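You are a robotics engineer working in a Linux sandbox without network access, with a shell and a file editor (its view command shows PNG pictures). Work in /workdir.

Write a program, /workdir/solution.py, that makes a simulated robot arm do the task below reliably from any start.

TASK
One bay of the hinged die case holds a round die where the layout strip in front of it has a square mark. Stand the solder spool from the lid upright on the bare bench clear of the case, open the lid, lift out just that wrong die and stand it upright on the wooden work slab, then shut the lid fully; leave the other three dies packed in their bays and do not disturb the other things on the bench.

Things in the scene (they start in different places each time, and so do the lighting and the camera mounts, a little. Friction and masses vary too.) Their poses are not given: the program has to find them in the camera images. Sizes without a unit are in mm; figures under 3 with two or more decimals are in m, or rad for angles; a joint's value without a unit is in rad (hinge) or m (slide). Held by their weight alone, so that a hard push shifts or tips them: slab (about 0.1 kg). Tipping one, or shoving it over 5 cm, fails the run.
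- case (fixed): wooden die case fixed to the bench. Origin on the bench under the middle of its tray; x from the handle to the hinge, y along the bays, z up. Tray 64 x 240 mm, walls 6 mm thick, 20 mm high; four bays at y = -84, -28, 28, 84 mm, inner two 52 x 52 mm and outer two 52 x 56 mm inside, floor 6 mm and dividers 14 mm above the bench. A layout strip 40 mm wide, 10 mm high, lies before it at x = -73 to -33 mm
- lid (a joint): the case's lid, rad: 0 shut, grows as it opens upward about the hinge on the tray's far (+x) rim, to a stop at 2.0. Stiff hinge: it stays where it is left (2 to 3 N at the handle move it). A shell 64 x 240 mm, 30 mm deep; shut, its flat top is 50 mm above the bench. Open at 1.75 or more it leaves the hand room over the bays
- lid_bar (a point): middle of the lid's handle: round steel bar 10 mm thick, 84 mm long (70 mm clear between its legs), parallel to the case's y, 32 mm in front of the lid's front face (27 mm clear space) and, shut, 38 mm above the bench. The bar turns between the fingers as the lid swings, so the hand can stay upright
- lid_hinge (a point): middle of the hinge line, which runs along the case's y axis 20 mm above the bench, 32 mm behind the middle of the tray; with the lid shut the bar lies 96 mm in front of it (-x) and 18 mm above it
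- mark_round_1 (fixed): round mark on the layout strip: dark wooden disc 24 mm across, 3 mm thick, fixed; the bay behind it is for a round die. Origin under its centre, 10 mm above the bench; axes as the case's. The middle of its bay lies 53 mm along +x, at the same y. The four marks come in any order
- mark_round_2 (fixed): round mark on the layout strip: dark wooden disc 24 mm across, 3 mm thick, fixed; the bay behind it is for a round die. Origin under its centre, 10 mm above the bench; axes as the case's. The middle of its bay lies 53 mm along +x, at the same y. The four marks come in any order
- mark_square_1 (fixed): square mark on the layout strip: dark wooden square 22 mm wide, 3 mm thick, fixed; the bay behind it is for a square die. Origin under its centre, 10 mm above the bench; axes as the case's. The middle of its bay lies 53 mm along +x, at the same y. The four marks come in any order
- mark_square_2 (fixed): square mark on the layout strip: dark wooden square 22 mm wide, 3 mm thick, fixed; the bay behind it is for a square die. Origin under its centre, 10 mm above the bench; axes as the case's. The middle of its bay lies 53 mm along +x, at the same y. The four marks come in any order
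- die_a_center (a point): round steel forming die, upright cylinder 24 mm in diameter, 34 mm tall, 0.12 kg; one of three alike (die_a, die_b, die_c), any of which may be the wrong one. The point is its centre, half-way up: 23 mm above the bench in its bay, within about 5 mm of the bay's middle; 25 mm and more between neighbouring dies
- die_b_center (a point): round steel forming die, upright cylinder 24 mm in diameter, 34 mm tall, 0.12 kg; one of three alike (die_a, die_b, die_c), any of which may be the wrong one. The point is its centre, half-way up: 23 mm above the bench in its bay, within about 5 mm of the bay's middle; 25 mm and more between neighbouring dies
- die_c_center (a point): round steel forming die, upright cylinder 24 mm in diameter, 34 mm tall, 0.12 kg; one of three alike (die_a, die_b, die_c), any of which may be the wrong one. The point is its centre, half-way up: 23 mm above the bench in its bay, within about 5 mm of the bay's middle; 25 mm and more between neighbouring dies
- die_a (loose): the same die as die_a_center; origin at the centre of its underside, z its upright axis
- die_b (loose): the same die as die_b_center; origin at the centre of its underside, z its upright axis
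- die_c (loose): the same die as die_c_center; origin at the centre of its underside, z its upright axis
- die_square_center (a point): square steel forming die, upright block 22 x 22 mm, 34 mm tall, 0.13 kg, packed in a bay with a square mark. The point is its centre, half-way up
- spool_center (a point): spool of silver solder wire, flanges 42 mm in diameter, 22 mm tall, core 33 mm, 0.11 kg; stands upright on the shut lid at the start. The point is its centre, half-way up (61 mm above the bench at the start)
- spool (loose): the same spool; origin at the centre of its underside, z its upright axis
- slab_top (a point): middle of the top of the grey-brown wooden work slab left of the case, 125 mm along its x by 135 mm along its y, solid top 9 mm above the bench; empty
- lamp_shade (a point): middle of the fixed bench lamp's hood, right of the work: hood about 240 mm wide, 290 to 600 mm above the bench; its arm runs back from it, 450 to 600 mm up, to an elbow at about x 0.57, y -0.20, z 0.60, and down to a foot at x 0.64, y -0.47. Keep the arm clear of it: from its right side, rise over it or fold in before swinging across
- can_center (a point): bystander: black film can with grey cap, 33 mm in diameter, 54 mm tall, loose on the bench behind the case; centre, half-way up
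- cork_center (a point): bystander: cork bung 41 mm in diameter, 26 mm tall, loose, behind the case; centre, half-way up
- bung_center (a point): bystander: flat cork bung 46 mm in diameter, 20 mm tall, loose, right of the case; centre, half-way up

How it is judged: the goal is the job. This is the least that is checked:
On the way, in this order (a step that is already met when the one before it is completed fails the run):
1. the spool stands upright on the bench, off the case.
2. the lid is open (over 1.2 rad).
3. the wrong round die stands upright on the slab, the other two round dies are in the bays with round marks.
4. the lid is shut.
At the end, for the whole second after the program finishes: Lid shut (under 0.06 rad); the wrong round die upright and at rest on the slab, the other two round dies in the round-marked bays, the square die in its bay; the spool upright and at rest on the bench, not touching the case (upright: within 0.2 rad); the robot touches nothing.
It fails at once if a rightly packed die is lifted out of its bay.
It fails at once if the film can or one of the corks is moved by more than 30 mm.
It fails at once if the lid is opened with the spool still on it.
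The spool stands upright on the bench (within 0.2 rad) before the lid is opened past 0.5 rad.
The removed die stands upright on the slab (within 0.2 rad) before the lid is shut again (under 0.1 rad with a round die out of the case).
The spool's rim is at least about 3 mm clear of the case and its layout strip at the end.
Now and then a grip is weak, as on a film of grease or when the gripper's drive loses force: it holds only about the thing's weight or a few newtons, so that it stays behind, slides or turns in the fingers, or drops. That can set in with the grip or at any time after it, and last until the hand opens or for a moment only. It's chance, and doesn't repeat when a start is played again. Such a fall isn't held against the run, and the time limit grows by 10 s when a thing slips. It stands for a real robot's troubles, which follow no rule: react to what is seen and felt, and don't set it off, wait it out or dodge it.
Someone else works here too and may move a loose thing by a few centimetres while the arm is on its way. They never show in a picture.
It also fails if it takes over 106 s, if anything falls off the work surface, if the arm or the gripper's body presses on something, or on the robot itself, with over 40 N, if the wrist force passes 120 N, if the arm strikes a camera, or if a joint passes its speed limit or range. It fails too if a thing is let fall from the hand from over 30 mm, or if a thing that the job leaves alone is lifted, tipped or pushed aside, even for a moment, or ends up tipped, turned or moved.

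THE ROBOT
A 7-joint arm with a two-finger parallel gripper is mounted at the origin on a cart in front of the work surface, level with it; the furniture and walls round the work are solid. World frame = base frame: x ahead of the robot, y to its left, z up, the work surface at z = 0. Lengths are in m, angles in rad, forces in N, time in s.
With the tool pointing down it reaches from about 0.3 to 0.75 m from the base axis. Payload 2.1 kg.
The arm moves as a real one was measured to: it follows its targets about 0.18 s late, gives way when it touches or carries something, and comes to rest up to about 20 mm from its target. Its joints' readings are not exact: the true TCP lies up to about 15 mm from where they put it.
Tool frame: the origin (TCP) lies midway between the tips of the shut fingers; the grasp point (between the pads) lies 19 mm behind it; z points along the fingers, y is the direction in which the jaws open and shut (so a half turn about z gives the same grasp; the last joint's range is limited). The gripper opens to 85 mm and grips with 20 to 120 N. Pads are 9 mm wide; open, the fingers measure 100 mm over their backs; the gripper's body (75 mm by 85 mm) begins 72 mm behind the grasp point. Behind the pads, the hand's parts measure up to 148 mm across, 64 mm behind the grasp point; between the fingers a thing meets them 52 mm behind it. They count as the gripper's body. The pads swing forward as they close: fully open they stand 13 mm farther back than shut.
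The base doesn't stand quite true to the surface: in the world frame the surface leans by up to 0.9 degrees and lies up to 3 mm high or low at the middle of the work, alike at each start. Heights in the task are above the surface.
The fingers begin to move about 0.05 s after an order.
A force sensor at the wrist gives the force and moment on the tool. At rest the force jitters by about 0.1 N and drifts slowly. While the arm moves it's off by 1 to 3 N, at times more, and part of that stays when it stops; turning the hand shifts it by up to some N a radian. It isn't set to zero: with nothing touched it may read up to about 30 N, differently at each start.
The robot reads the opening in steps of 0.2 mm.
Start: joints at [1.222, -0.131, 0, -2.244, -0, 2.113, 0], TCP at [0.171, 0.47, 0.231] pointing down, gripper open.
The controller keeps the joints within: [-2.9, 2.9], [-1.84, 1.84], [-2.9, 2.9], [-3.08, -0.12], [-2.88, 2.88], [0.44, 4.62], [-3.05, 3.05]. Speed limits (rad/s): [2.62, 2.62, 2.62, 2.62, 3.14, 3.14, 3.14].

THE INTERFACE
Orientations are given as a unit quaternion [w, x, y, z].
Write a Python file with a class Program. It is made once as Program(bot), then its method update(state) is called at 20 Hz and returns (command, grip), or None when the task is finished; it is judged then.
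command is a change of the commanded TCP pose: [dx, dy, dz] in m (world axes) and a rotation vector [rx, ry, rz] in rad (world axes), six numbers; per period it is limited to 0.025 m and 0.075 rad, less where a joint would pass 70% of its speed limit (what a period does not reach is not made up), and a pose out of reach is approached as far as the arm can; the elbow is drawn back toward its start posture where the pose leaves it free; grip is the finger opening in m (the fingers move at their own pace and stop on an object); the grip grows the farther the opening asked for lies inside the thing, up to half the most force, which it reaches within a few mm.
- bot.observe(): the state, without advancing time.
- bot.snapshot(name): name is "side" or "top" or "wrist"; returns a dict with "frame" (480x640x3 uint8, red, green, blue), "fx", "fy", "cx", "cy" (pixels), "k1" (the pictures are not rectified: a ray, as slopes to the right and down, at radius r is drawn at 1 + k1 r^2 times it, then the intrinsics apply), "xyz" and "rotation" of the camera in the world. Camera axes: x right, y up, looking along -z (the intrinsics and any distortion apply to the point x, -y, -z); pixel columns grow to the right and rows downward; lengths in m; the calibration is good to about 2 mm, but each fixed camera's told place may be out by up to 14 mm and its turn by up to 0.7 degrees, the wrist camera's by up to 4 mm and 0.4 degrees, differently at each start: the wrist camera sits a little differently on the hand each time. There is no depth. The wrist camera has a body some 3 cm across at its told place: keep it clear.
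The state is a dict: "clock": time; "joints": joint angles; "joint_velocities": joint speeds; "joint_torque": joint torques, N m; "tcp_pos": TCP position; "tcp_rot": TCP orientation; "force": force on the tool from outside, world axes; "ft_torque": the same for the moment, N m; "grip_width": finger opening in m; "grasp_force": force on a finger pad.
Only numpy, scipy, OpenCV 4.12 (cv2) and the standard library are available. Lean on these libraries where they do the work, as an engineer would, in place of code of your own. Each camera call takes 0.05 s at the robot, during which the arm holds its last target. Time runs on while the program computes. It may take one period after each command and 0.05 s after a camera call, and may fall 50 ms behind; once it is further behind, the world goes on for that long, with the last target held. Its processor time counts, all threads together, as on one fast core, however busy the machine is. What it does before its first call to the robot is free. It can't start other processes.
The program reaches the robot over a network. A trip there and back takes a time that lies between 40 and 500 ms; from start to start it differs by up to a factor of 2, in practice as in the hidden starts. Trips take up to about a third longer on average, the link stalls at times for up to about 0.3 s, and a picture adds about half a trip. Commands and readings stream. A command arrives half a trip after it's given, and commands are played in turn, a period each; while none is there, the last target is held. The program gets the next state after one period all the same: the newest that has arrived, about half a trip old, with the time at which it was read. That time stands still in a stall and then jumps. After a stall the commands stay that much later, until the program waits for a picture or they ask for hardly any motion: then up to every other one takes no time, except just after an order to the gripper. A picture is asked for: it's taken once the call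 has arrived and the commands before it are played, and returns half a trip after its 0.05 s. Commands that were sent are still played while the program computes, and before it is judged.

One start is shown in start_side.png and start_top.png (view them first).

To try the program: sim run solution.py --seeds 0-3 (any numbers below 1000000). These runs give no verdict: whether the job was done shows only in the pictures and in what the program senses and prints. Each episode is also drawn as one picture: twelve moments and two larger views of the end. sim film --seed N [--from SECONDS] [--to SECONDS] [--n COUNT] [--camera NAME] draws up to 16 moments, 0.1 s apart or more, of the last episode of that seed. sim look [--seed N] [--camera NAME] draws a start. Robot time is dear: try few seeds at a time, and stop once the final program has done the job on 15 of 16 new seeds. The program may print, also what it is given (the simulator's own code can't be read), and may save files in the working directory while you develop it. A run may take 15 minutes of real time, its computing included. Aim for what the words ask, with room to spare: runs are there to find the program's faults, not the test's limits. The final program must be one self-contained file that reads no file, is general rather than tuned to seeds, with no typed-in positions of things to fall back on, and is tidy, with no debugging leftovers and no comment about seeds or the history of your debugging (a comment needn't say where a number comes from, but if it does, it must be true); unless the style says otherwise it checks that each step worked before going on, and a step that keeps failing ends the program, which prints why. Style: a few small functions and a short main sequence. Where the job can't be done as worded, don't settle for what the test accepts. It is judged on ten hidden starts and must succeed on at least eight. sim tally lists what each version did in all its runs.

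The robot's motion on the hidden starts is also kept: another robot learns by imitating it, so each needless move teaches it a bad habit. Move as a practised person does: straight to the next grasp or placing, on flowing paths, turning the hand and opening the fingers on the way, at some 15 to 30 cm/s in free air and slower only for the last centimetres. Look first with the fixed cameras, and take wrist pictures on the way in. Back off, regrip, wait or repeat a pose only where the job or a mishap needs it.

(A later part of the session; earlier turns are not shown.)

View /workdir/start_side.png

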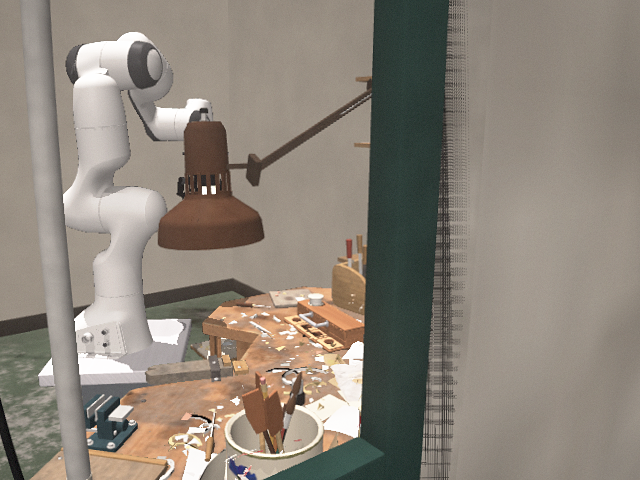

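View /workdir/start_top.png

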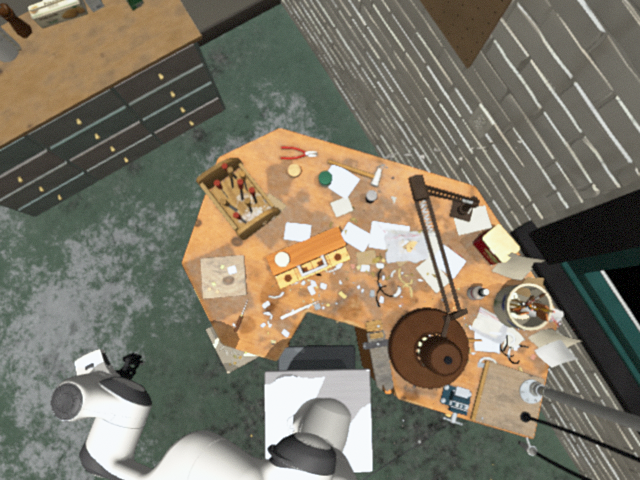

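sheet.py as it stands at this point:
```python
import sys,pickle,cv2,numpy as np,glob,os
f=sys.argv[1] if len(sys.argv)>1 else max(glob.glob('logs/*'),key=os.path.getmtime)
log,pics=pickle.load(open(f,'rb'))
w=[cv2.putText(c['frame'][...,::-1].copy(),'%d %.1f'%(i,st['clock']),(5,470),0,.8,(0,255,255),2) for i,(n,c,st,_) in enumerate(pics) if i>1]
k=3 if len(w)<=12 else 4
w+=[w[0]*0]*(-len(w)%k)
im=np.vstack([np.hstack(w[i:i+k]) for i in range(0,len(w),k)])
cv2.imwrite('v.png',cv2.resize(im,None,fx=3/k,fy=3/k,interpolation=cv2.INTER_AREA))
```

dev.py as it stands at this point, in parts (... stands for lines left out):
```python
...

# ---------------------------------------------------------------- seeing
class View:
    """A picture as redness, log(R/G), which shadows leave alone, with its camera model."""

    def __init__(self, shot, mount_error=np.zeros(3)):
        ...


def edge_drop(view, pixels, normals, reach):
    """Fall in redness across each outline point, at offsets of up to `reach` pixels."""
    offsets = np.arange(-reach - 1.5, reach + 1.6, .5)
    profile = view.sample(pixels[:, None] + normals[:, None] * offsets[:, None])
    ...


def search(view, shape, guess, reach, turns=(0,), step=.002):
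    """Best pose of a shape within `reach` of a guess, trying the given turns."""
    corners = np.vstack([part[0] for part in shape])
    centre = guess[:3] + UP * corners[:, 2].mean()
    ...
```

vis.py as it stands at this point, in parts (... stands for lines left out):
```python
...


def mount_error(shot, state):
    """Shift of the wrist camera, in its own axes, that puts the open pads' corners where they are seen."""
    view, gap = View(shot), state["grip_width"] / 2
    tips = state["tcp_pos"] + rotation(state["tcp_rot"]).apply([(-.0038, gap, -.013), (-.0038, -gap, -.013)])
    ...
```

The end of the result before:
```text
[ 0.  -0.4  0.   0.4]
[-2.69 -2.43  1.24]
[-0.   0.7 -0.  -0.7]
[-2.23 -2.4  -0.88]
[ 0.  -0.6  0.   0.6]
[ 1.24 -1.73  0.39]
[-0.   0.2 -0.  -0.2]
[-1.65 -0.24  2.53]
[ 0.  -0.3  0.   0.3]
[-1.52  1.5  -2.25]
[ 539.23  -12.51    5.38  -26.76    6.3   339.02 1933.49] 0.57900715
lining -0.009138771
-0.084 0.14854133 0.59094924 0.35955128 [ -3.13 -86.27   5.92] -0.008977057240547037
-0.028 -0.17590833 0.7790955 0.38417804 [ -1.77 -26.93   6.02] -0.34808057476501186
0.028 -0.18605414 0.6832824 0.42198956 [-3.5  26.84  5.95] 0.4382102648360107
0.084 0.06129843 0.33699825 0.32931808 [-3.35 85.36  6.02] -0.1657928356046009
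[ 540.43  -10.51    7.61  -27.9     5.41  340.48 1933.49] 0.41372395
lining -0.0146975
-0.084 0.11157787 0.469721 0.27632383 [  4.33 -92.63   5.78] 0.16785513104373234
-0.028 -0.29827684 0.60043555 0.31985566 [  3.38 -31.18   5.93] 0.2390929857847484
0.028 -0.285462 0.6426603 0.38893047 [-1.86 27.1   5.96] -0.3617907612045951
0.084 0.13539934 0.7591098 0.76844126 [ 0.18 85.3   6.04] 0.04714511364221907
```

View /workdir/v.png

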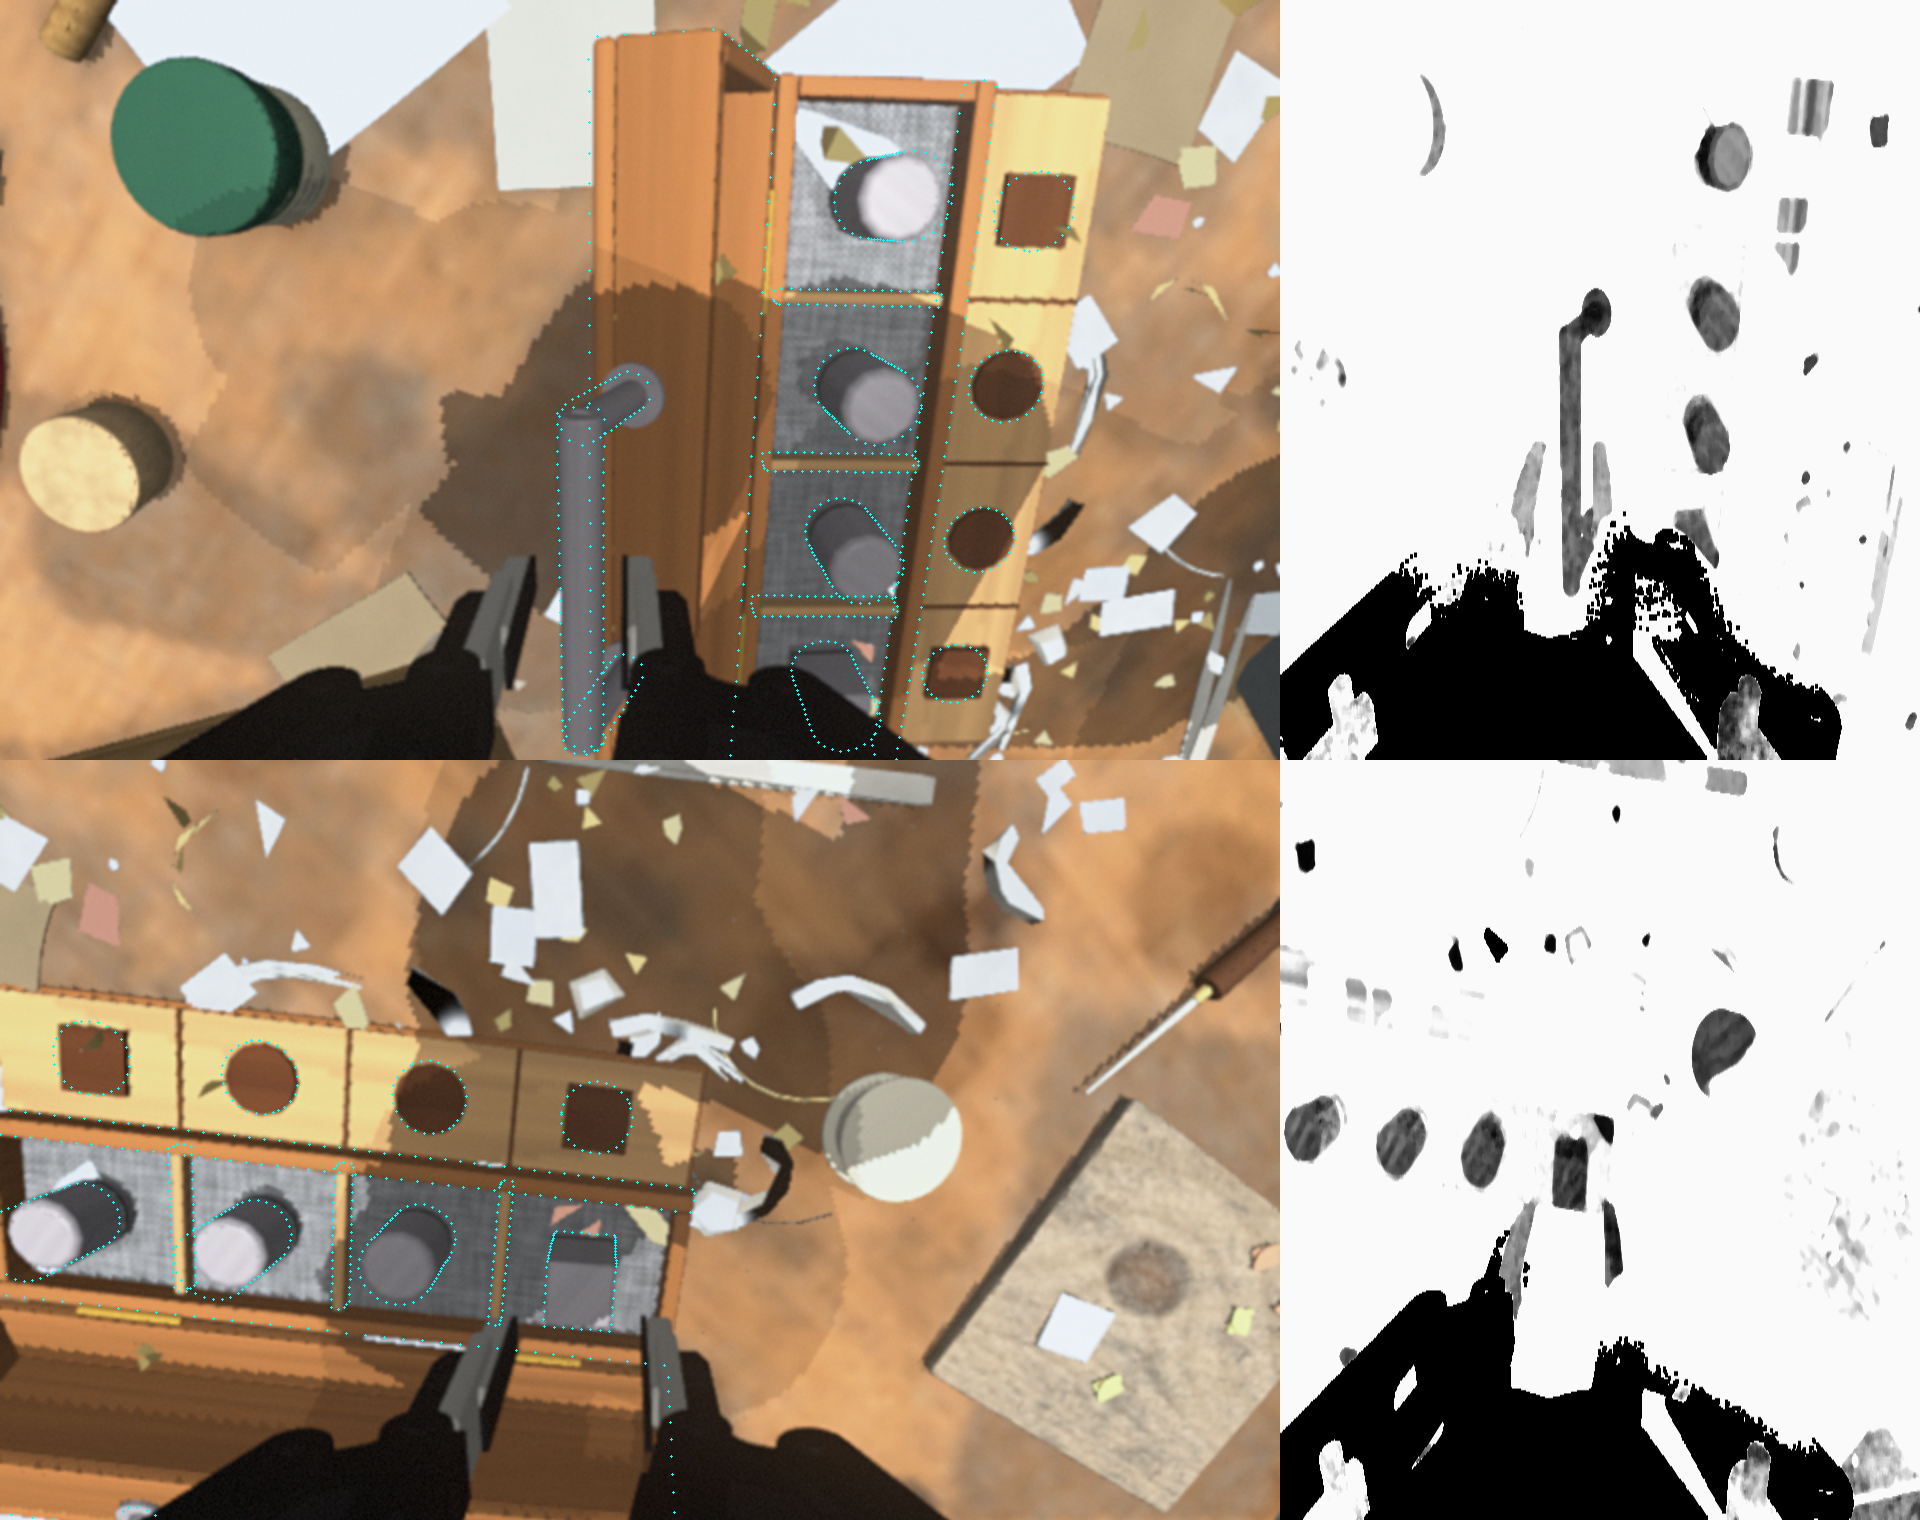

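```bash
cd /workdir; cat > solution.py <<'E'
"""Takes the wrongly packed round die out of the die case.

The top camera gives the rough layout. Wrist pictures on the way in are fitted with the
things' silhouettes, which puts each target in the arm's own frame just before it is needed.
"""
from collections import deque
from copy import copy

import cv2
import numpy as np
from scipy.ndimage import uniform_filter1d
from scipy.optimize import least_squares
from scipy.spatial.transform import Rotation as Rot

cv2.setNumThreads(1)


class Failure(Exception):
    """The job cannot go on."""


# ---------------------------------------------------------------- shapes
# A pose is [x, y, z, roll, pitch, yaw, lid angle]. A shape is a list of convex parts:
# (corners, +1 if redder than its surroundings or -1 if greyer, whether it swings with the lid).
BAYS = (-.084, -.028, .028, .084)
MARK_X, LID_TOP, BAY_FLOOR, SLAB_TOP = -.053, .050, .006, .009
HINGE, BAR = np.array([.032, 0, .020]), np.array([-.064, 0, .038])
UP = np.array([0, 0, 1.])


def box(xs, ys, zs):
    return np.array([(x, y, z) for x in xs for y in ys for z in zs], float)


def cylinder(radius, ends, at=(0, 0, 0), axis=2):
    turn = np.linspace(0, 2 * np.pi, 24, endpoint=False)
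    rims = [(radius * np.cos(a), radius * np.sin(a), end) for a in turn for end in ends]
    return np.roll(rims, axis - 2, axis=1) + at


def mark(y, square):
    if square:
        return [(box((-.011, .011), (-.011, .011), (.010, .013)) + (MARK_X, y, 0), 1, False)]
    return [(cylinder(.012, (.010, .013), (MARK_X, y, 0)), 1, False)]


LID = [(box((-.032, .032), (-.12, .12), (.020, LID_TOP)), 1, True)]
HANDLE = [(cylinder(.005, (-.042, .042), BAR, axis=1), -1, True)] + [
    (cylinder(.005, (0, .028), BAR + (0, y, 0), axis=0), -1, True) for y in (-.040, .040)]
MARKS = [part for y in BAYS for part in mark(y, False)]
DIVIDERS = [(box((-.026, .026), (y - .002, y + .002), (BAY_FLOOR, .014)), 1, False) for y in (-.056, 0, .056)]
SHUT_CASE, OPEN_CASE = LID + HANDLE + MARKS, HANDLE + MARKS + DIVIDERS
SPOOL = [(cylinder(.021, (0, .022)), -1, False)]
ROUND_DIE = [(cylinder(.012, (0, .034)), -1, False)]
SQUARE_DIE = [(box((-.011, .011), (-.011, .011), (0, .034)), -1, False)]
SLAB = [(box((-.0625, .0625), (-.0675, .0675), (0, SLAB_TOP)), -1, False)]


def rotation(quat):
    return Rot.from_quat(np.roll(quat, -1))


def pose_at(point, yaw=0.):
    return np.r_[point, 0, 0, yaw, 0]


def with_lid(case, angle):
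    return np.r_[case[:6], angle]


def to_world(pose, points, on_lid=False):
    swung = Rot.from_rotvec([0, pose[6], 0]).apply(points - HINGE) + HINGE
    points = np.where(np.asarray(on_lid)[..., None], swung, points)
    return Rot.from_euler("xyz", pose[3:6]).apply(points) + pose[:3]


def to_local(pose, points):
    return Rot.from_euler("xyz", pose[3:6]).apply(points - pose[:3], inverse=True)


def gap_to(pose, points, half, middle=(0, 0)):
    """Distance from points to a rectangle, seen from above; negative inside it."""
    over = np.abs(to_local(pose, points)[..., :2] - middle) - half
    return np.linalg.norm(np.maximum(over, 0), axis=-1) + np.minimum(over.max(axis=-1), 0)


def gap_to_case(case, points):
    return gap_to(case, points, (.0525, .12), (-.0205, 0))


def gap_to_slab(slab, points):
    return gap_to(slab, points, (.0625, .0675))


# ---------------------------------------------------------------- fitting shapes to pictures
class View:
    """A picture as redness, log(R/G), which shadows leave alone, with its camera model."""

    def __init__(self, shot, mount_error=(0, 0, 0)):
        self.rgb, self.k1 = shot["frame"], shot["k1"]
        self.axes = rotation(shot["rotation"]).as_matrix() * (1, -1, -1)
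        self.eye = shot["xyz"] + self.axes @ mount_error
        self.focal, self.centre = np.array([shot["fx"], shot["fy"]]), np.array([shot["cx"], shot["cy"]])
        rgb = self.rgb.astype(np.float32) + 6
        self.red = cv2.GaussianBlur(np.log(rgb[..., 0] / rgb[..., 1]), (0, 0), .8)
        black = cv2.blur(rgb[..., 0], (3, 3)) < 32
        self.red[cv2.dilate(black.astype(np.uint8), np.ones((3, 3))) > 0] = np.nan

    def tuned_to(self, steel):
        """The same view, with steel of that redness as its greyest colour."""
        view = copy(self)
        unlike = np.minimum(6 * np.abs(self.red - np.float32(steel)), .25)
        view.red = cv2.medianBlur(np.nan_to_num(unlike, nan=.25), 5)
        view.red[np.isnan(unlike)] = np.nan
        return view

    def pixels(self, points):
        ray = (points - self.eye) @ self.axes
        slope = ray[..., :2] / ray[..., 2:]
        return self.centre + self.focal * slope * (1 + self.k1 * (slope ** 2).sum(-1, keepdims=True))

    def sample(self, pixels):
        return cv2.remap(self.red, pixels.astype(np.float32), None, cv2.INTER_LINEAR, borderValue=np.nan)

    def plan(self, centre, reach, step):
        """A level grid round a point, and the redness seen there."""
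        ticks = np.arange(-round(reach / step), round(reach / step) + 1) * step
        grid = centre + np.stack(np.meshgrid(ticks, ticks, [0], indexing="ij"), -1)[:, :, 0]
        return grid, self.sample(self.pixels(grid))


def outline(view, shape, pose):
    """Points on a shape's silhouettes, their normals in the picture (toward grey) and their lid flags."""
    points, normals, on_lid = [], [], []
    for corners, sign, swings in shape:
        seen = view.pixels(to_world(pose, corners, swings))
        hull = cv2.convexHull(seen.astype(np.float32), returnPoints=False).ravel()
        hull = np.r_[hull, hull[0]]
        run = np.r_[0, np.cumsum(np.linalg.norm(np.diff(corners[hull], axis=0), axis=1))]
        at = np.arange(.001, run[-1], max(.003, run[-1] / 100))
        side = np.diff(seen[hull], axis=0)[np.searchsorted(run, at) - 1]
        points.append(np.column_stack([np.interp(at, run, c) for c in corners[hull].T]))
        normals.append(sign * side[:, ::-1] * (1, -1) / np.linalg.norm(side, axis=1, keepdims=True))
        on_lid.append(np.full(len(at), swings))
    return np.vstack(points), np.vstack(normals), np.concatenate(on_lid)


def edge_drop(view, pixels, normals, reach=0):
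    """Fall in redness across each outline point, at offsets of up to `reach` pixels."""
    offsets = np.arange(-reach - 1.5, reach + 1.6, .5)
    profile = view.sample(pixels[:, None] + normals[:, None] * offsets[:, None])
    return offsets[3:-3], np.nan_to_num(profile[:, :-6] - profile[:, 6:])


def match(view, shape, pose):
    """How well a shape's outline runs along edges: near 1 if all of it does, 0 if none."""
    points, normals, on_lid = outline(view, shape, pose)
    pixels = view.pixels(to_world(pose, points, on_lid))
    across, along = (edge_drop(view, pixels, way)[1] for way in (normals, normals[:, ::-1] * (1, -1)))
    return np.mean(np.tanh(across / .1) * (1 - 2 * along ** 2 / (across ** 2 + along ** 2 + 1e-3)))


def search(view, shape, guess, reach, turns=(0,), step=.002):
    """Best pose of a shape within `reach` of a guess, trying the given turns."""
    corners = np.vstack([part[0] for part in shape])
    centre = guess[:3] + UP * corners[:, 2].mean()
    half = round((np.linalg.norm(corners[:, :2], axis=1).max() + .03) / step)
    grid, red = view.plan(centre, reach + half * step, step)
    slope = np.nan_to_num(np.dstack(np.gradient(cv2.GaussianBlur(red, (0, 0), 1))))
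    slope /= np.linalg.norm(slope, axis=2, keepdims=True) + .03
    found = []
    for turn in turns:
        pose = guess + pose_at((0, 0, 0), turn)
        points, normals, on_lid = outline(view, shape, pose)
        ray = to_world(pose, points, on_lid) - view.eye
        spots = view.eye + ray * (centre[2] - view.eye[2]) / ray[:, 2:]
        cells = np.clip(np.round((spots - centre)[:, :2] / step).astype(int) + half, 0, 2 * half)
        template = np.zeros((2 * half + 1, 2 * half + 1, 2), np.float32)
        np.add.at(template, tuple(cells.T), -normals @ view.axes[:2, :2].T)
        _, score, _, (col, row) = cv2.minMaxLoc(cv2.matchTemplate(slope, template, cv2.TM_CCORR))
        pose[:2] = grid[row + half, col + half, :2]
        found.append((score, pose))
    return max(found, key=lambda hit: hit[0])[1]


def refine(view, shape, guess, doubt, reaches=(8, 4, 2)):
    """Pull a shape's outline onto the edges near it. `doubt` is the guess's spread, 0 where it is fixed."""
    free = np.diag(doubt)[:, np.array(doubt) > 0]
    change = np.zeros(free.shape[1])
    for reach in reaches:
        pose = guess + free @ change
        points, normals, on_lid = outline(view, shape, pose)
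        pixels = view.pixels(to_world(pose, points, on_lid))
        offsets, drop = edge_drop(view, pixels, normals, reach)
        sure = drop.max(axis=1) > .07
        peak = np.maximum(drop - .7 * drop.max(axis=1, keepdims=True), 0)[sure]
        edges = pixels[sure] + normals[sure] * (peak @ offsets / peak.sum(axis=1))[:, None]

        def misfit(change):
            seen = view.pixels(to_world(guess + free @ change, points, on_lid))[sure]
            miss = ((seen - edges) * normals[sure]).sum(axis=1) / max(reach / 3, 1)
            return np.r_[np.sign(miss) * np.sqrt(np.log1p(miss ** 2)), change]

        change = least_squares(misfit, change, max_nfev=6).x
    return guess + free @ change


def mount_error(shot, state):
    """Shift of the wrist camera, in its own axes, that puts the open pads' corners where they are seen."""
    view, gap = View(shot), state["grip_width"] / 2
    tips = state["tcp_pos"] + rotation(state["tcp_rot"]).apply([(-.0038, gap, -.013), (-.0038, -gap, -.013)])
    corners = []
    for (u, v), inward in zip(view.pixels(tips).astype(int), (1, -1)):
        patch = cv2.resize(view.rgb[v - 20:v + 30, u - 20:u + 20].max(axis=2), None, fx=4, fy=4)
        black, floor = np.percentile(patch, (4, 40))
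        _, blobs, stats, _ = cv2.connectedComponentsWithStats((patch <= .6 * black + .4 * floor).astype(np.uint8))
        rows, cols = np.nonzero(blobs == 1 + stats[1:, cv2.CC_STAT_AREA].argmax())
        face = inward * (inward * cols[rows < rows.min() + 24]).max()
        corners.append(np.array([u, v]) - 20.375 + np.array([face, rows.min() - 1.5]) / 4)
    fit = least_squares(lambda shift: (view.pixels(tips - view.axes @ shift) - corners).ravel(), np.zeros(3))
    return fit.x if np.abs(fit.fun).max() < 2 and np.linalg.norm(fit.x) < .008 else np.zeros(3)


# ---------------------------------------------------------------- finding the things
def bare_spot(view, case, slab, step=.003):
    """The clean patch of bench between case and slab that has the most room for the spool."""
    middle = (to_world(case, np.array([MARK_X, .12, 0])) + slab[:3]) / 2
    grid, red = view.plan(middle, .09, step)
    clean = (np.abs(red - cv2.medianBlur(red, 5)) < .06) & (red > .15)
    room = cv2.distanceTransform(clean.astype(np.uint8), cv2.DIST_L2, 5).ravel() * step
    spots = grid.reshape(-1, 3)
    gaps = np.minimum(gap_to_case(case, spots), gap_to_slab(slab, spots))
    off = np.linalg.norm(spots - middle, axis=1)
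    return spots[np.argmax(np.minimum(gaps, .05) + np.minimum(room, .027) - .1 * off - (off > .05))]


class Scene:
    """Where things are. All else is kept in the case's frame, so each new fit of the case carries it along."""

    def __init__(self, top):
        case = search(top, SHUT_CASE, pose_at((.5, 0, 0)), .2, np.arange(-.6, .9, .06), .003)
        self.case = case = refine(top, SHUT_CASE, case, (.01, .01, 0, 0, 0, .1, 0), (2, 1))
        spool = search(top, SPOOL, pose_at(self.at(UP * LID_TOP)), .11, step=.003)
        slab = search(top, SLAB, pose_at(self.at((0, .3, 0))), .17, np.arange(-.75, .76, .1), .003)
        for name, shape, pose in (("case", SHUT_CASE, case), ("spool", SPOOL, spool), ("slab", SLAB, slab)):
            if match(top, shape, pose) < .2:
                raise Failure(f"the top camera does not show the {name}")
        self.spool, self.spot = to_local(case, spool[:3]), to_local(case, bare_spot(top, case, slab))
        self.slab_middle, self.slab_yaw = to_local(case, slab[:3]), slab[5]
        self.steel, self.rough = None, True

    def at(self, point):
        return to_world(self.case, np.array(point))

    def bar(self, angle):
        return to_world(with_lid(self.case, angle), BAR, True)

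    @property
    def slab(self):
        return pose_at(self.at(self.slab_middle), self.slab_yaw)

    def see_case(self, view):
        """Fit the case and its lid's angle to a wrist picture."""
        case, doubt = self.case, (.005, .005, .005, .002, .002, .01, .05)
        if self.rough:
            case, doubt = search(view, SHUT_CASE, case, .05), (.02, .02, .015, .005, .005, .05, 0)
        case = refine(view, SHUT_CASE if case[6] < 1.2 else OPEN_CASE, case, doubt)
        if match(view, MARKS, case) < .1:
            raise Failure("the wrist camera does not show the case")
        self.case, self.rough = case, False

    def see_lid(self, view, expected):
        """Fit the case after the lid was swung, sweeping the lid's whole range if it is not as expected."""
        self.case[6] = expected
        self.see_case(view)
        if match(view, HANDLE, self.case) < .3:
            self.case[6] = max(np.arange(0, 2.01, .025), key=lambda a: match(view, LID + HANDLE, with_lid(self.case, a)))
            self.see_case(view)

    def see_slab(self, view):
        slab = search(view, SLAB, self.slab, .06, np.arange(-.4, .41, .1), .003)
        slab = refine(view, SLAB, slab, (.02, .02, .003, 0, 0, .1, 0))
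        if match(view, SLAB, slab) < .15:
            raise Failure("the wrist camera does not show the slab")
        self.slab_middle, self.slab_yaw = to_local(self.case, slab[:3]), slab[5]

    def find(self, view, shape, near, reach, turns=(0,)):
        """Look for a loose thing near a point of the case's frame; gives its place there and the match."""
        pose = search(view, shape, pose_at(self.at(near), self.case[5]), reach, turns, .001 if reach < .03 else .002)
        pose = refine(view, shape, pose, (.005, .005, 0, 0, 0, .1 * (len(turns) > 1), 0), (4, 2))
        return to_local(self.case, pose[:3]), match(view, shape, pose)

    def wrong_bays(self, view):
        """The two bays with square marks, the one with the rounder die first."""
        floor = self.at(box(np.linspace(-.022, .022, 12), np.linspace(-.11, .11, 60), [BAY_FLOOR]))
        red = view.sample(view.pixels(floor)[None])
        self.steel = np.percentile(red[red < .12], 30) + .047  # steel is a little redder than the lining
        dies = view.tuned_to(self.steel)

        def squareness(y):
            return match(view, mark(y, True), self.case) - match(view, mark(y, False), self.case)

        def roundness(y):
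            bay = (0, y, BAY_FLOOR)
            return self.find(dies, ROUND_DIE, bay, .012)[1] - self.find(dies, SQUARE_DIE, bay, .012, (-.2, 0, .2))[1]

        return sorted(sorted(BAYS, key=squareness)[2:], key=roundness, reverse=True)


# ---------------------------------------------------------------- moving
PERIOD, CRUISE, ACCELERATION, TURN_RATE = .05, .28, .7, 1.3
SAG = np.array([.0085, 0, .002])  # coming down, the arm ends short of its target by this: outward, sideways, up
FINGER_FLEX = 6.3e-5  # m per N by which a gripped thing reads too narrow


def pointing_down(yaw):
    return Rot.from_euler("xz", [np.pi, yaw])


class Arm:
    """Follows paths with the tool pointing down. Its moves are generators of (command, grip)."""

    def __init__(self, bot):
        self.bot, self.state = bot, bot.observe()
        self.aim = self.sent = self.tcp
        self.sent_turn = rotation(self.state["tcp_rot"])
        self.yaw, self.grip = self.sent_turn.as_euler("xyz")[2], self.state["grip_width"]
        self.trim, self.trail, self.clock = SAG, deque([self.aim] * 9, maxlen=9), None
        self.mount_error = mount_error(bot.snapshot("wrist"), self.state)

    @property
    def tcp(self):
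        return self.state["tcp_pos"]

    @property
    def held_width(self):
        return self.state["grip_width"] + FINGER_FLEX * self.state["grasp_force"]

    def empty(self):
        return self.held_width < self.grip + .001

    def look(self):
        return View(self.bot.snapshot("wrist"), self.mount_error)

    def step(self, aim, yaw, free):
        """One period. While coming straight down in free air, the error off the path is trimmed out."""
        outward = Rot.from_euler("z", np.arctan2(aim[1], aim[0]))
        self.trail.append(aim)
        low, high = np.min(self.trail, axis=0), np.max(self.trail, axis=0)
        if free and aim[2] == low[2] and (high - low)[:2].max() < .006 and self.state["clock"] != self.clock:
            error = np.clip(np.clip(self.tcp, low, high) - self.tcp, -.006, .006)
            self.trim = np.clip(self.trim + .12 * outward.apply(error, inverse=True), SAG - .012, SAG + .012)
        self.aim, self.yaw, self.clock = aim, yaw, self.state["clock"]
        move = aim + outward.apply(self.trim) - self.sent
        move *= min(1, .022 / (np.linalg.norm(move) + 1e-9))
        turn = (pointing_down(yaw) * self.sent_turn.inv()).as_rotvec()
        turn *= min(1, .072 / (np.linalg.norm(turn) + 1e-9))
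        self.sent, self.sent_turn = self.sent + move, Rot.from_rotvec(turn) * self.sent_turn
        yield np.r_[move, turn], self.grip

    def hold(self, seconds, until=lambda: False, free=False):
        for _ in range(round(seconds / PERIOD)):
            if until():
                return
            yield from self.step(self.aim, self.yaw, free)

    def glide(self, corners, yaw=None, opening=None, speed=CRUISE, landing=0., free=True, until=lambda: False):
        """Flow through rounded corners, turning and setting the fingers on the way.

        `landing` is the speed of the last 15 mm.
        """
        corners = np.vstack([self.aim, corners])
        run = np.r_[0, np.cumsum(np.linalg.norm(np.diff(corners, axis=0), axis=1) + 1e-6)]
        length, first_yaw = run[-1], self.yaw
        along = np.linspace(0, length, int(length / .001) + 2)
        path = np.column_stack([np.interp(along, run, c) for c in corners.T])
        path = np.pad(path, ((18, 18), (0, 0)), "reflect", reflect_type="odd")
        path = uniform_filter1d(path, 37, axis=0)[18:-18]
        turn = 0 if yaw is None else yaw - first_yaw
        speed = min(speed, TURN_RATE * length / (abs(turn) + 1e-9))
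        done, pace = 0, .02
        while done < length and not until():
            brake = np.sqrt(landing ** 2 + 2 * ACCELERATION * max(length - done - .015 * (landing > 0), 0))
            pace = min(pace + ACCELERATION * PERIOD, speed, brake)
            done = min(done + pace * PERIOD, length)
            if opening and done >= min(.08, length):
                self.grip = opening
            aim = np.array([np.interp(done, along, c) for c in path.T])
            yield from self.step(aim, first_yaw + turn * done / length, free)

    def grasp(self, point, yaw, width, squeeze, over):
        """Come down on a point from `over` above it and close; says whether a thing that wide is held."""
        yield from self.glide([point + UP * over, point], yaw, speed=.15, landing=.06)
        yield from self.hold(1.2, lambda: np.all(np.abs(self.tcp - point) < (.003, .003, .015)), free=True)
        self.grip = width - squeeze
        yield from self.hold(1, lambda: self.state["grasp_force"] > 15)
        yield from self.hold(.05)
        return abs(self.held_width - width) < .001

    def set_down(self, point):
        """Lower what is held until the surface near `point` bears it."""
        hanging = self.state["force"][2]
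        yield from self.glide([point - UP * .02], speed=.035, free=False,
                              until=lambda: self.state["force"][2] > hanging + 4 or self.empty())
        self.aim = np.r_[self.aim[:2], self.tcp[2]]

    def release(self, opening):
        self.grip = opening
        yield from self.hold(.15)


# ---------------------------------------------------------------- the job
TRIES = 4


def move_spool(arm, scene):
    """Stand the spool on the bare bench."""
    across, lift = scene.case[5] + np.pi / 2, []
    for _ in range(TRIES):
        yield from arm.glide(lift + [scene.at(scene.spool + UP * .085)], across, opening=.068)
        view = arm.look()
        scene.see_case(view)
        scene.spool, fit = scene.find(view, SPOOL, scene.spool, .05)
        if fit < .5:
            raise Failure("the spool is lost")
        if (yield from arm.grasp(scene.at(scene.spool + UP * .005), across, .042, .008, .045)):
            goal, high = scene.at(scene.spot + UP * .005), arm.aim[2] + .022
            yield from arm.glide([np.r_[arm.aim[:2], high], np.r_[goal[:2], high], goal + UP * .012], landing=.05, until=arm.empty)
            if not arm.empty():
                yield from arm.set_down(goal)
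                yield from arm.release(.062)
                scene.spool, fit = scene.find(arm.look(), SPOOL, scene.spot, .02)
                if fit > .4:
                    return
        print("spool again")
        yield from arm.release(.068)
        lift = [arm.aim + UP * .04]
    raise Failure("the spool could not be stood on the bench")


def swing_lid(arm, scene, angle, done):
    """Swing the lid by its bar toward `angle`; gives the picture in which `done` holds for it."""
    across = scene.case[5] + np.pi / 2
    for _ in range(TRIES):
        hover = scene.bar(scene.case[6]) + UP * .04
        yield from arm.glide([np.r_[arm.aim[:2], min(arm.aim[2] + .07, hover[2])], hover], across, opening=.03)
        scene.see_lid(arm.look(), scene.case[6])
        arc = np.array([scene.bar(a) - UP * .015 for a in np.linspace(scene.case[6], angle, 40)])
        if (yield from arm.grasp(arc[0], across, .010, .004, .04)):
            yield from arm.glide(arc, speed=.18, landing=.06, free=False, until=arm.empty)
            yield from arm.hold(.15)
        yield from arm.release(.03)
        view = arm.look()
        scene.see_lid(view, np.clip(angle, 0, 2))
        if done(scene.case[6]):
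            return view
        print("lid again")
    raise Failure("the lid could not be swung")


def move_die(arm, scene, bays):
    """Stand the wrong die on the slab."""
    die = np.array([0, bays[0], BAY_FLOOR])
    for _ in range(TRIES):
        hover, high = scene.at(die + UP * .08), arm.aim[2] + .045
        yield from arm.glide([np.r_[arm.aim[:2], high], np.r_[hover[:2], high], hover], scene.case[5], opening=.044)
        view = arm.look()
        scene.see_case(view)
        die, fit = scene.find(view.tuned_to(scene.steel), ROUND_DIE, die, .016)
        if fit < .3:
            raise Failure("the die is lost")
        if (yield from arm.grasp(scene.at(die + UP * .014), scene.case[5], .024, .008, .045)):
            high = arm.aim[2] + .052
            yield from arm.glide([np.r_[arm.aim[:2], high], np.r_[scene.slab[:2], high]], until=arm.empty)
            if not arm.empty():
                scene.see_slab(arm.look())
                goal = scene.slab[:3] + UP * (SLAB_TOP + .014)
                yield from arm.glide([goal + UP * .03, goal + UP * .012], landing=.05, until=arm.empty)
                yield from arm.set_down(goal)
                yield from arm.release(.046)
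                die, fit = scene.find(arm.look().tuned_to(scene.steel), ROUND_DIE, scene.slab_middle + UP * SLAB_TOP, .02)
                return
        print("die again")
        yield from arm.release(.044)
    raise Failure("the wrong die could not be stood on the slab")


def job(arm, top):
    scene = Scene(top)
    yield from move_spool(arm, scene)
    view = yield from swing_lid(arm, scene, 1.93, lambda angle: angle > 1.78)
    yield from move_die(arm, scene, scene.wrong_bays(view))
    yield from swing_lid(arm, scene, -.09, lambda angle: angle < .035)
    yield from arm.glide([arm.aim + UP * .07])


class Program:
    def __init__(self, bot):
        top = View(bot.snapshot("top"))
        self.arm = Arm(bot)
        self.steps = job(self.arm, top)

    def update(self, state):
        self.arm.state = state
        try:
            return next(self.steps, None)
        except Failure as why:
            print("Stopped:", why)
            return None
E
cat > spy.py <<'E'

def _f(x): return np.round(np.asarray(x, float) * 1e3, 1)
_T = [0]
def _after(cls, name, fn, gen=False):
    old = getattr(cls, name)
    if gen:
        def new(s, *a, **k):
            r = yield from old(s, *a, **k); fn(s, r, *a); return r
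    else:
        def new(s, *a, **k):
            r = old(s, *a, **k); fn(s, r, *a); return r
    setattr(cls, name, new)
_after(Arm, 'grasp', lambda s, r, p, *a: print('%.1f' % s.state['clock'], 'GRASP', r, _f(s.tcp - p), 'w', _f(s.held_width), 'f %.0f' % s.state['grasp_force'], 'trim', _f(s.trim)), True)
_after(Arm, 'set_down', lambda s, r, p, *a: print('%.1f' % s.state['clock'], 'DOWN', _f(s.tcp - p), _f(s.held_width)), True)
_after(Scene, 'see_case', lambda s, r, v: print('  case', _f(s.case), 'marks %.2f handle %.2f' % (match(v, MARKS, s.case), match(v, HANDLE, s.case))))
_after(Scene, 'see_slab', lambda s, r, v: print('  slab', _f(s.slab_middle), '%.2f' % match(v, SLAB, s.slab)))
_after(Scene, 'find', lambda s, r, v, sh, *a: print('  find', 'spool' if sh is SPOOL else 'round' if sh is ROUND_DIE else 'square' if sh is SQUARE_DIE else 'other', _f(r[0]), '%.2f' % r[1]))
_after(Scene, 'wrong_bays', lambda s, r, v: print('  bays', r, 'steel %.3f' % s.steel, np.round([match(v, mark(y, True), s.case) - match(v, mark(y, False), s.case) for y in BAYS], 2)))
E
cat > go.sh <<'E'
cat solution.py spy.py wrap.py > dev.py; sim run dev.py --seeds $1
E
sh go.sh 4; python3 sheet.py
```

View /workdir/v.png

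```text
seed 4: ran (27.21 s, 0.24 s of it while the program computed)
  peaks (forces smoothed over 0.04 s; joint_speed as a share of its limit): {'wrist_N': 19.74, 'joint_speed': 0.55}
  printed:
      case [539.3 -10.7   4.5  -7.3   2.6 340.3   0. ] marks 0.44 handle 0.55
      find spool [-5.7 33.9 50. ] 0.97
    4.3 GRASP True [1.  0.5 0.7] w 41.2 f 60 trim [ 9.5 -0.1  2. ]
    6.5 DOWN [2.5 2.6 0.5] 41.0
      find spool [-27.6 193.6   0. ] 0.92
      case [537.8  -8.6   4.4  -9.9   2.4 349.6   2.6] marks 0.38 handle 0.57
    9.6 GRASP True [-0.7  0.5 -2.4] w 10.0 f 48 trim [ 6.2 -0.9 -0.9]
      case [ 538.5  -12.6    5.2  -11.9    1.3  342.3 1880.7] marks 0.53 handle 0.40
      find round [ -0.8 -86.4   6. ] 0.51
      find square [ -5.1 -85.7   6. ] 0.34
      find round [-1.9 85.   6. ] 0.27
      find square [ 0.9 85.6  6. ] 0.29
      bays [-0.084, 0.084] steel 0.038 [ 0.28 -0.29 -0.31  0.29]
      case [ 536.9  -13.4    2.4  -11.1    0.9  346.1 1935.4] marks 0.59 handle 0.10
      find round [  0.8 -86.6   6. ] 0.53
    14.2 GRASP True [ 2.4 -3.5  4. ] w 24.5 f 63 trim [ 2.3  0.2 -0.9]
      slab [ 11.2 314.7   4.7] 0.53
    17.5 DOWN [-5.7 -0.9  0.9] 24.1
      find round [  4.6 316.4  13.7] 0.38
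      case [ 539.2  -13.3    5.6  -13.6    0.   343.5 1885.8] marks 0.57 handle 0.48
    20.7 GRASP True [ 0.6 -1.  -4.3] w 10.0 f 48 trim [ 4.   1.  -0.9]
      case [538.6  -7.8   4.6 -15.7  -0.2 346.7  69.1] marks 0.15 handle 0.40
    lid again
      case [537.2  -8.6   4.6 -17.1  -0.7 346.8 109.9] marks 0.39 handle 0.55
    24.4 GRASP True [-0.9  1.9 -2.4] w 9.9 f 47 trim [ 1.  -0.8 -0.9]
      case [537.6  -7.1   4.5 -18.7  -1.1 347.3  -8.2] marks 0.24 handle 0.51
    log /workdir/logs/0b4c25be.pkl t 25.8083
seed 4 drawn, picture: /workdir/pics/film_6_4.png
1 run
```

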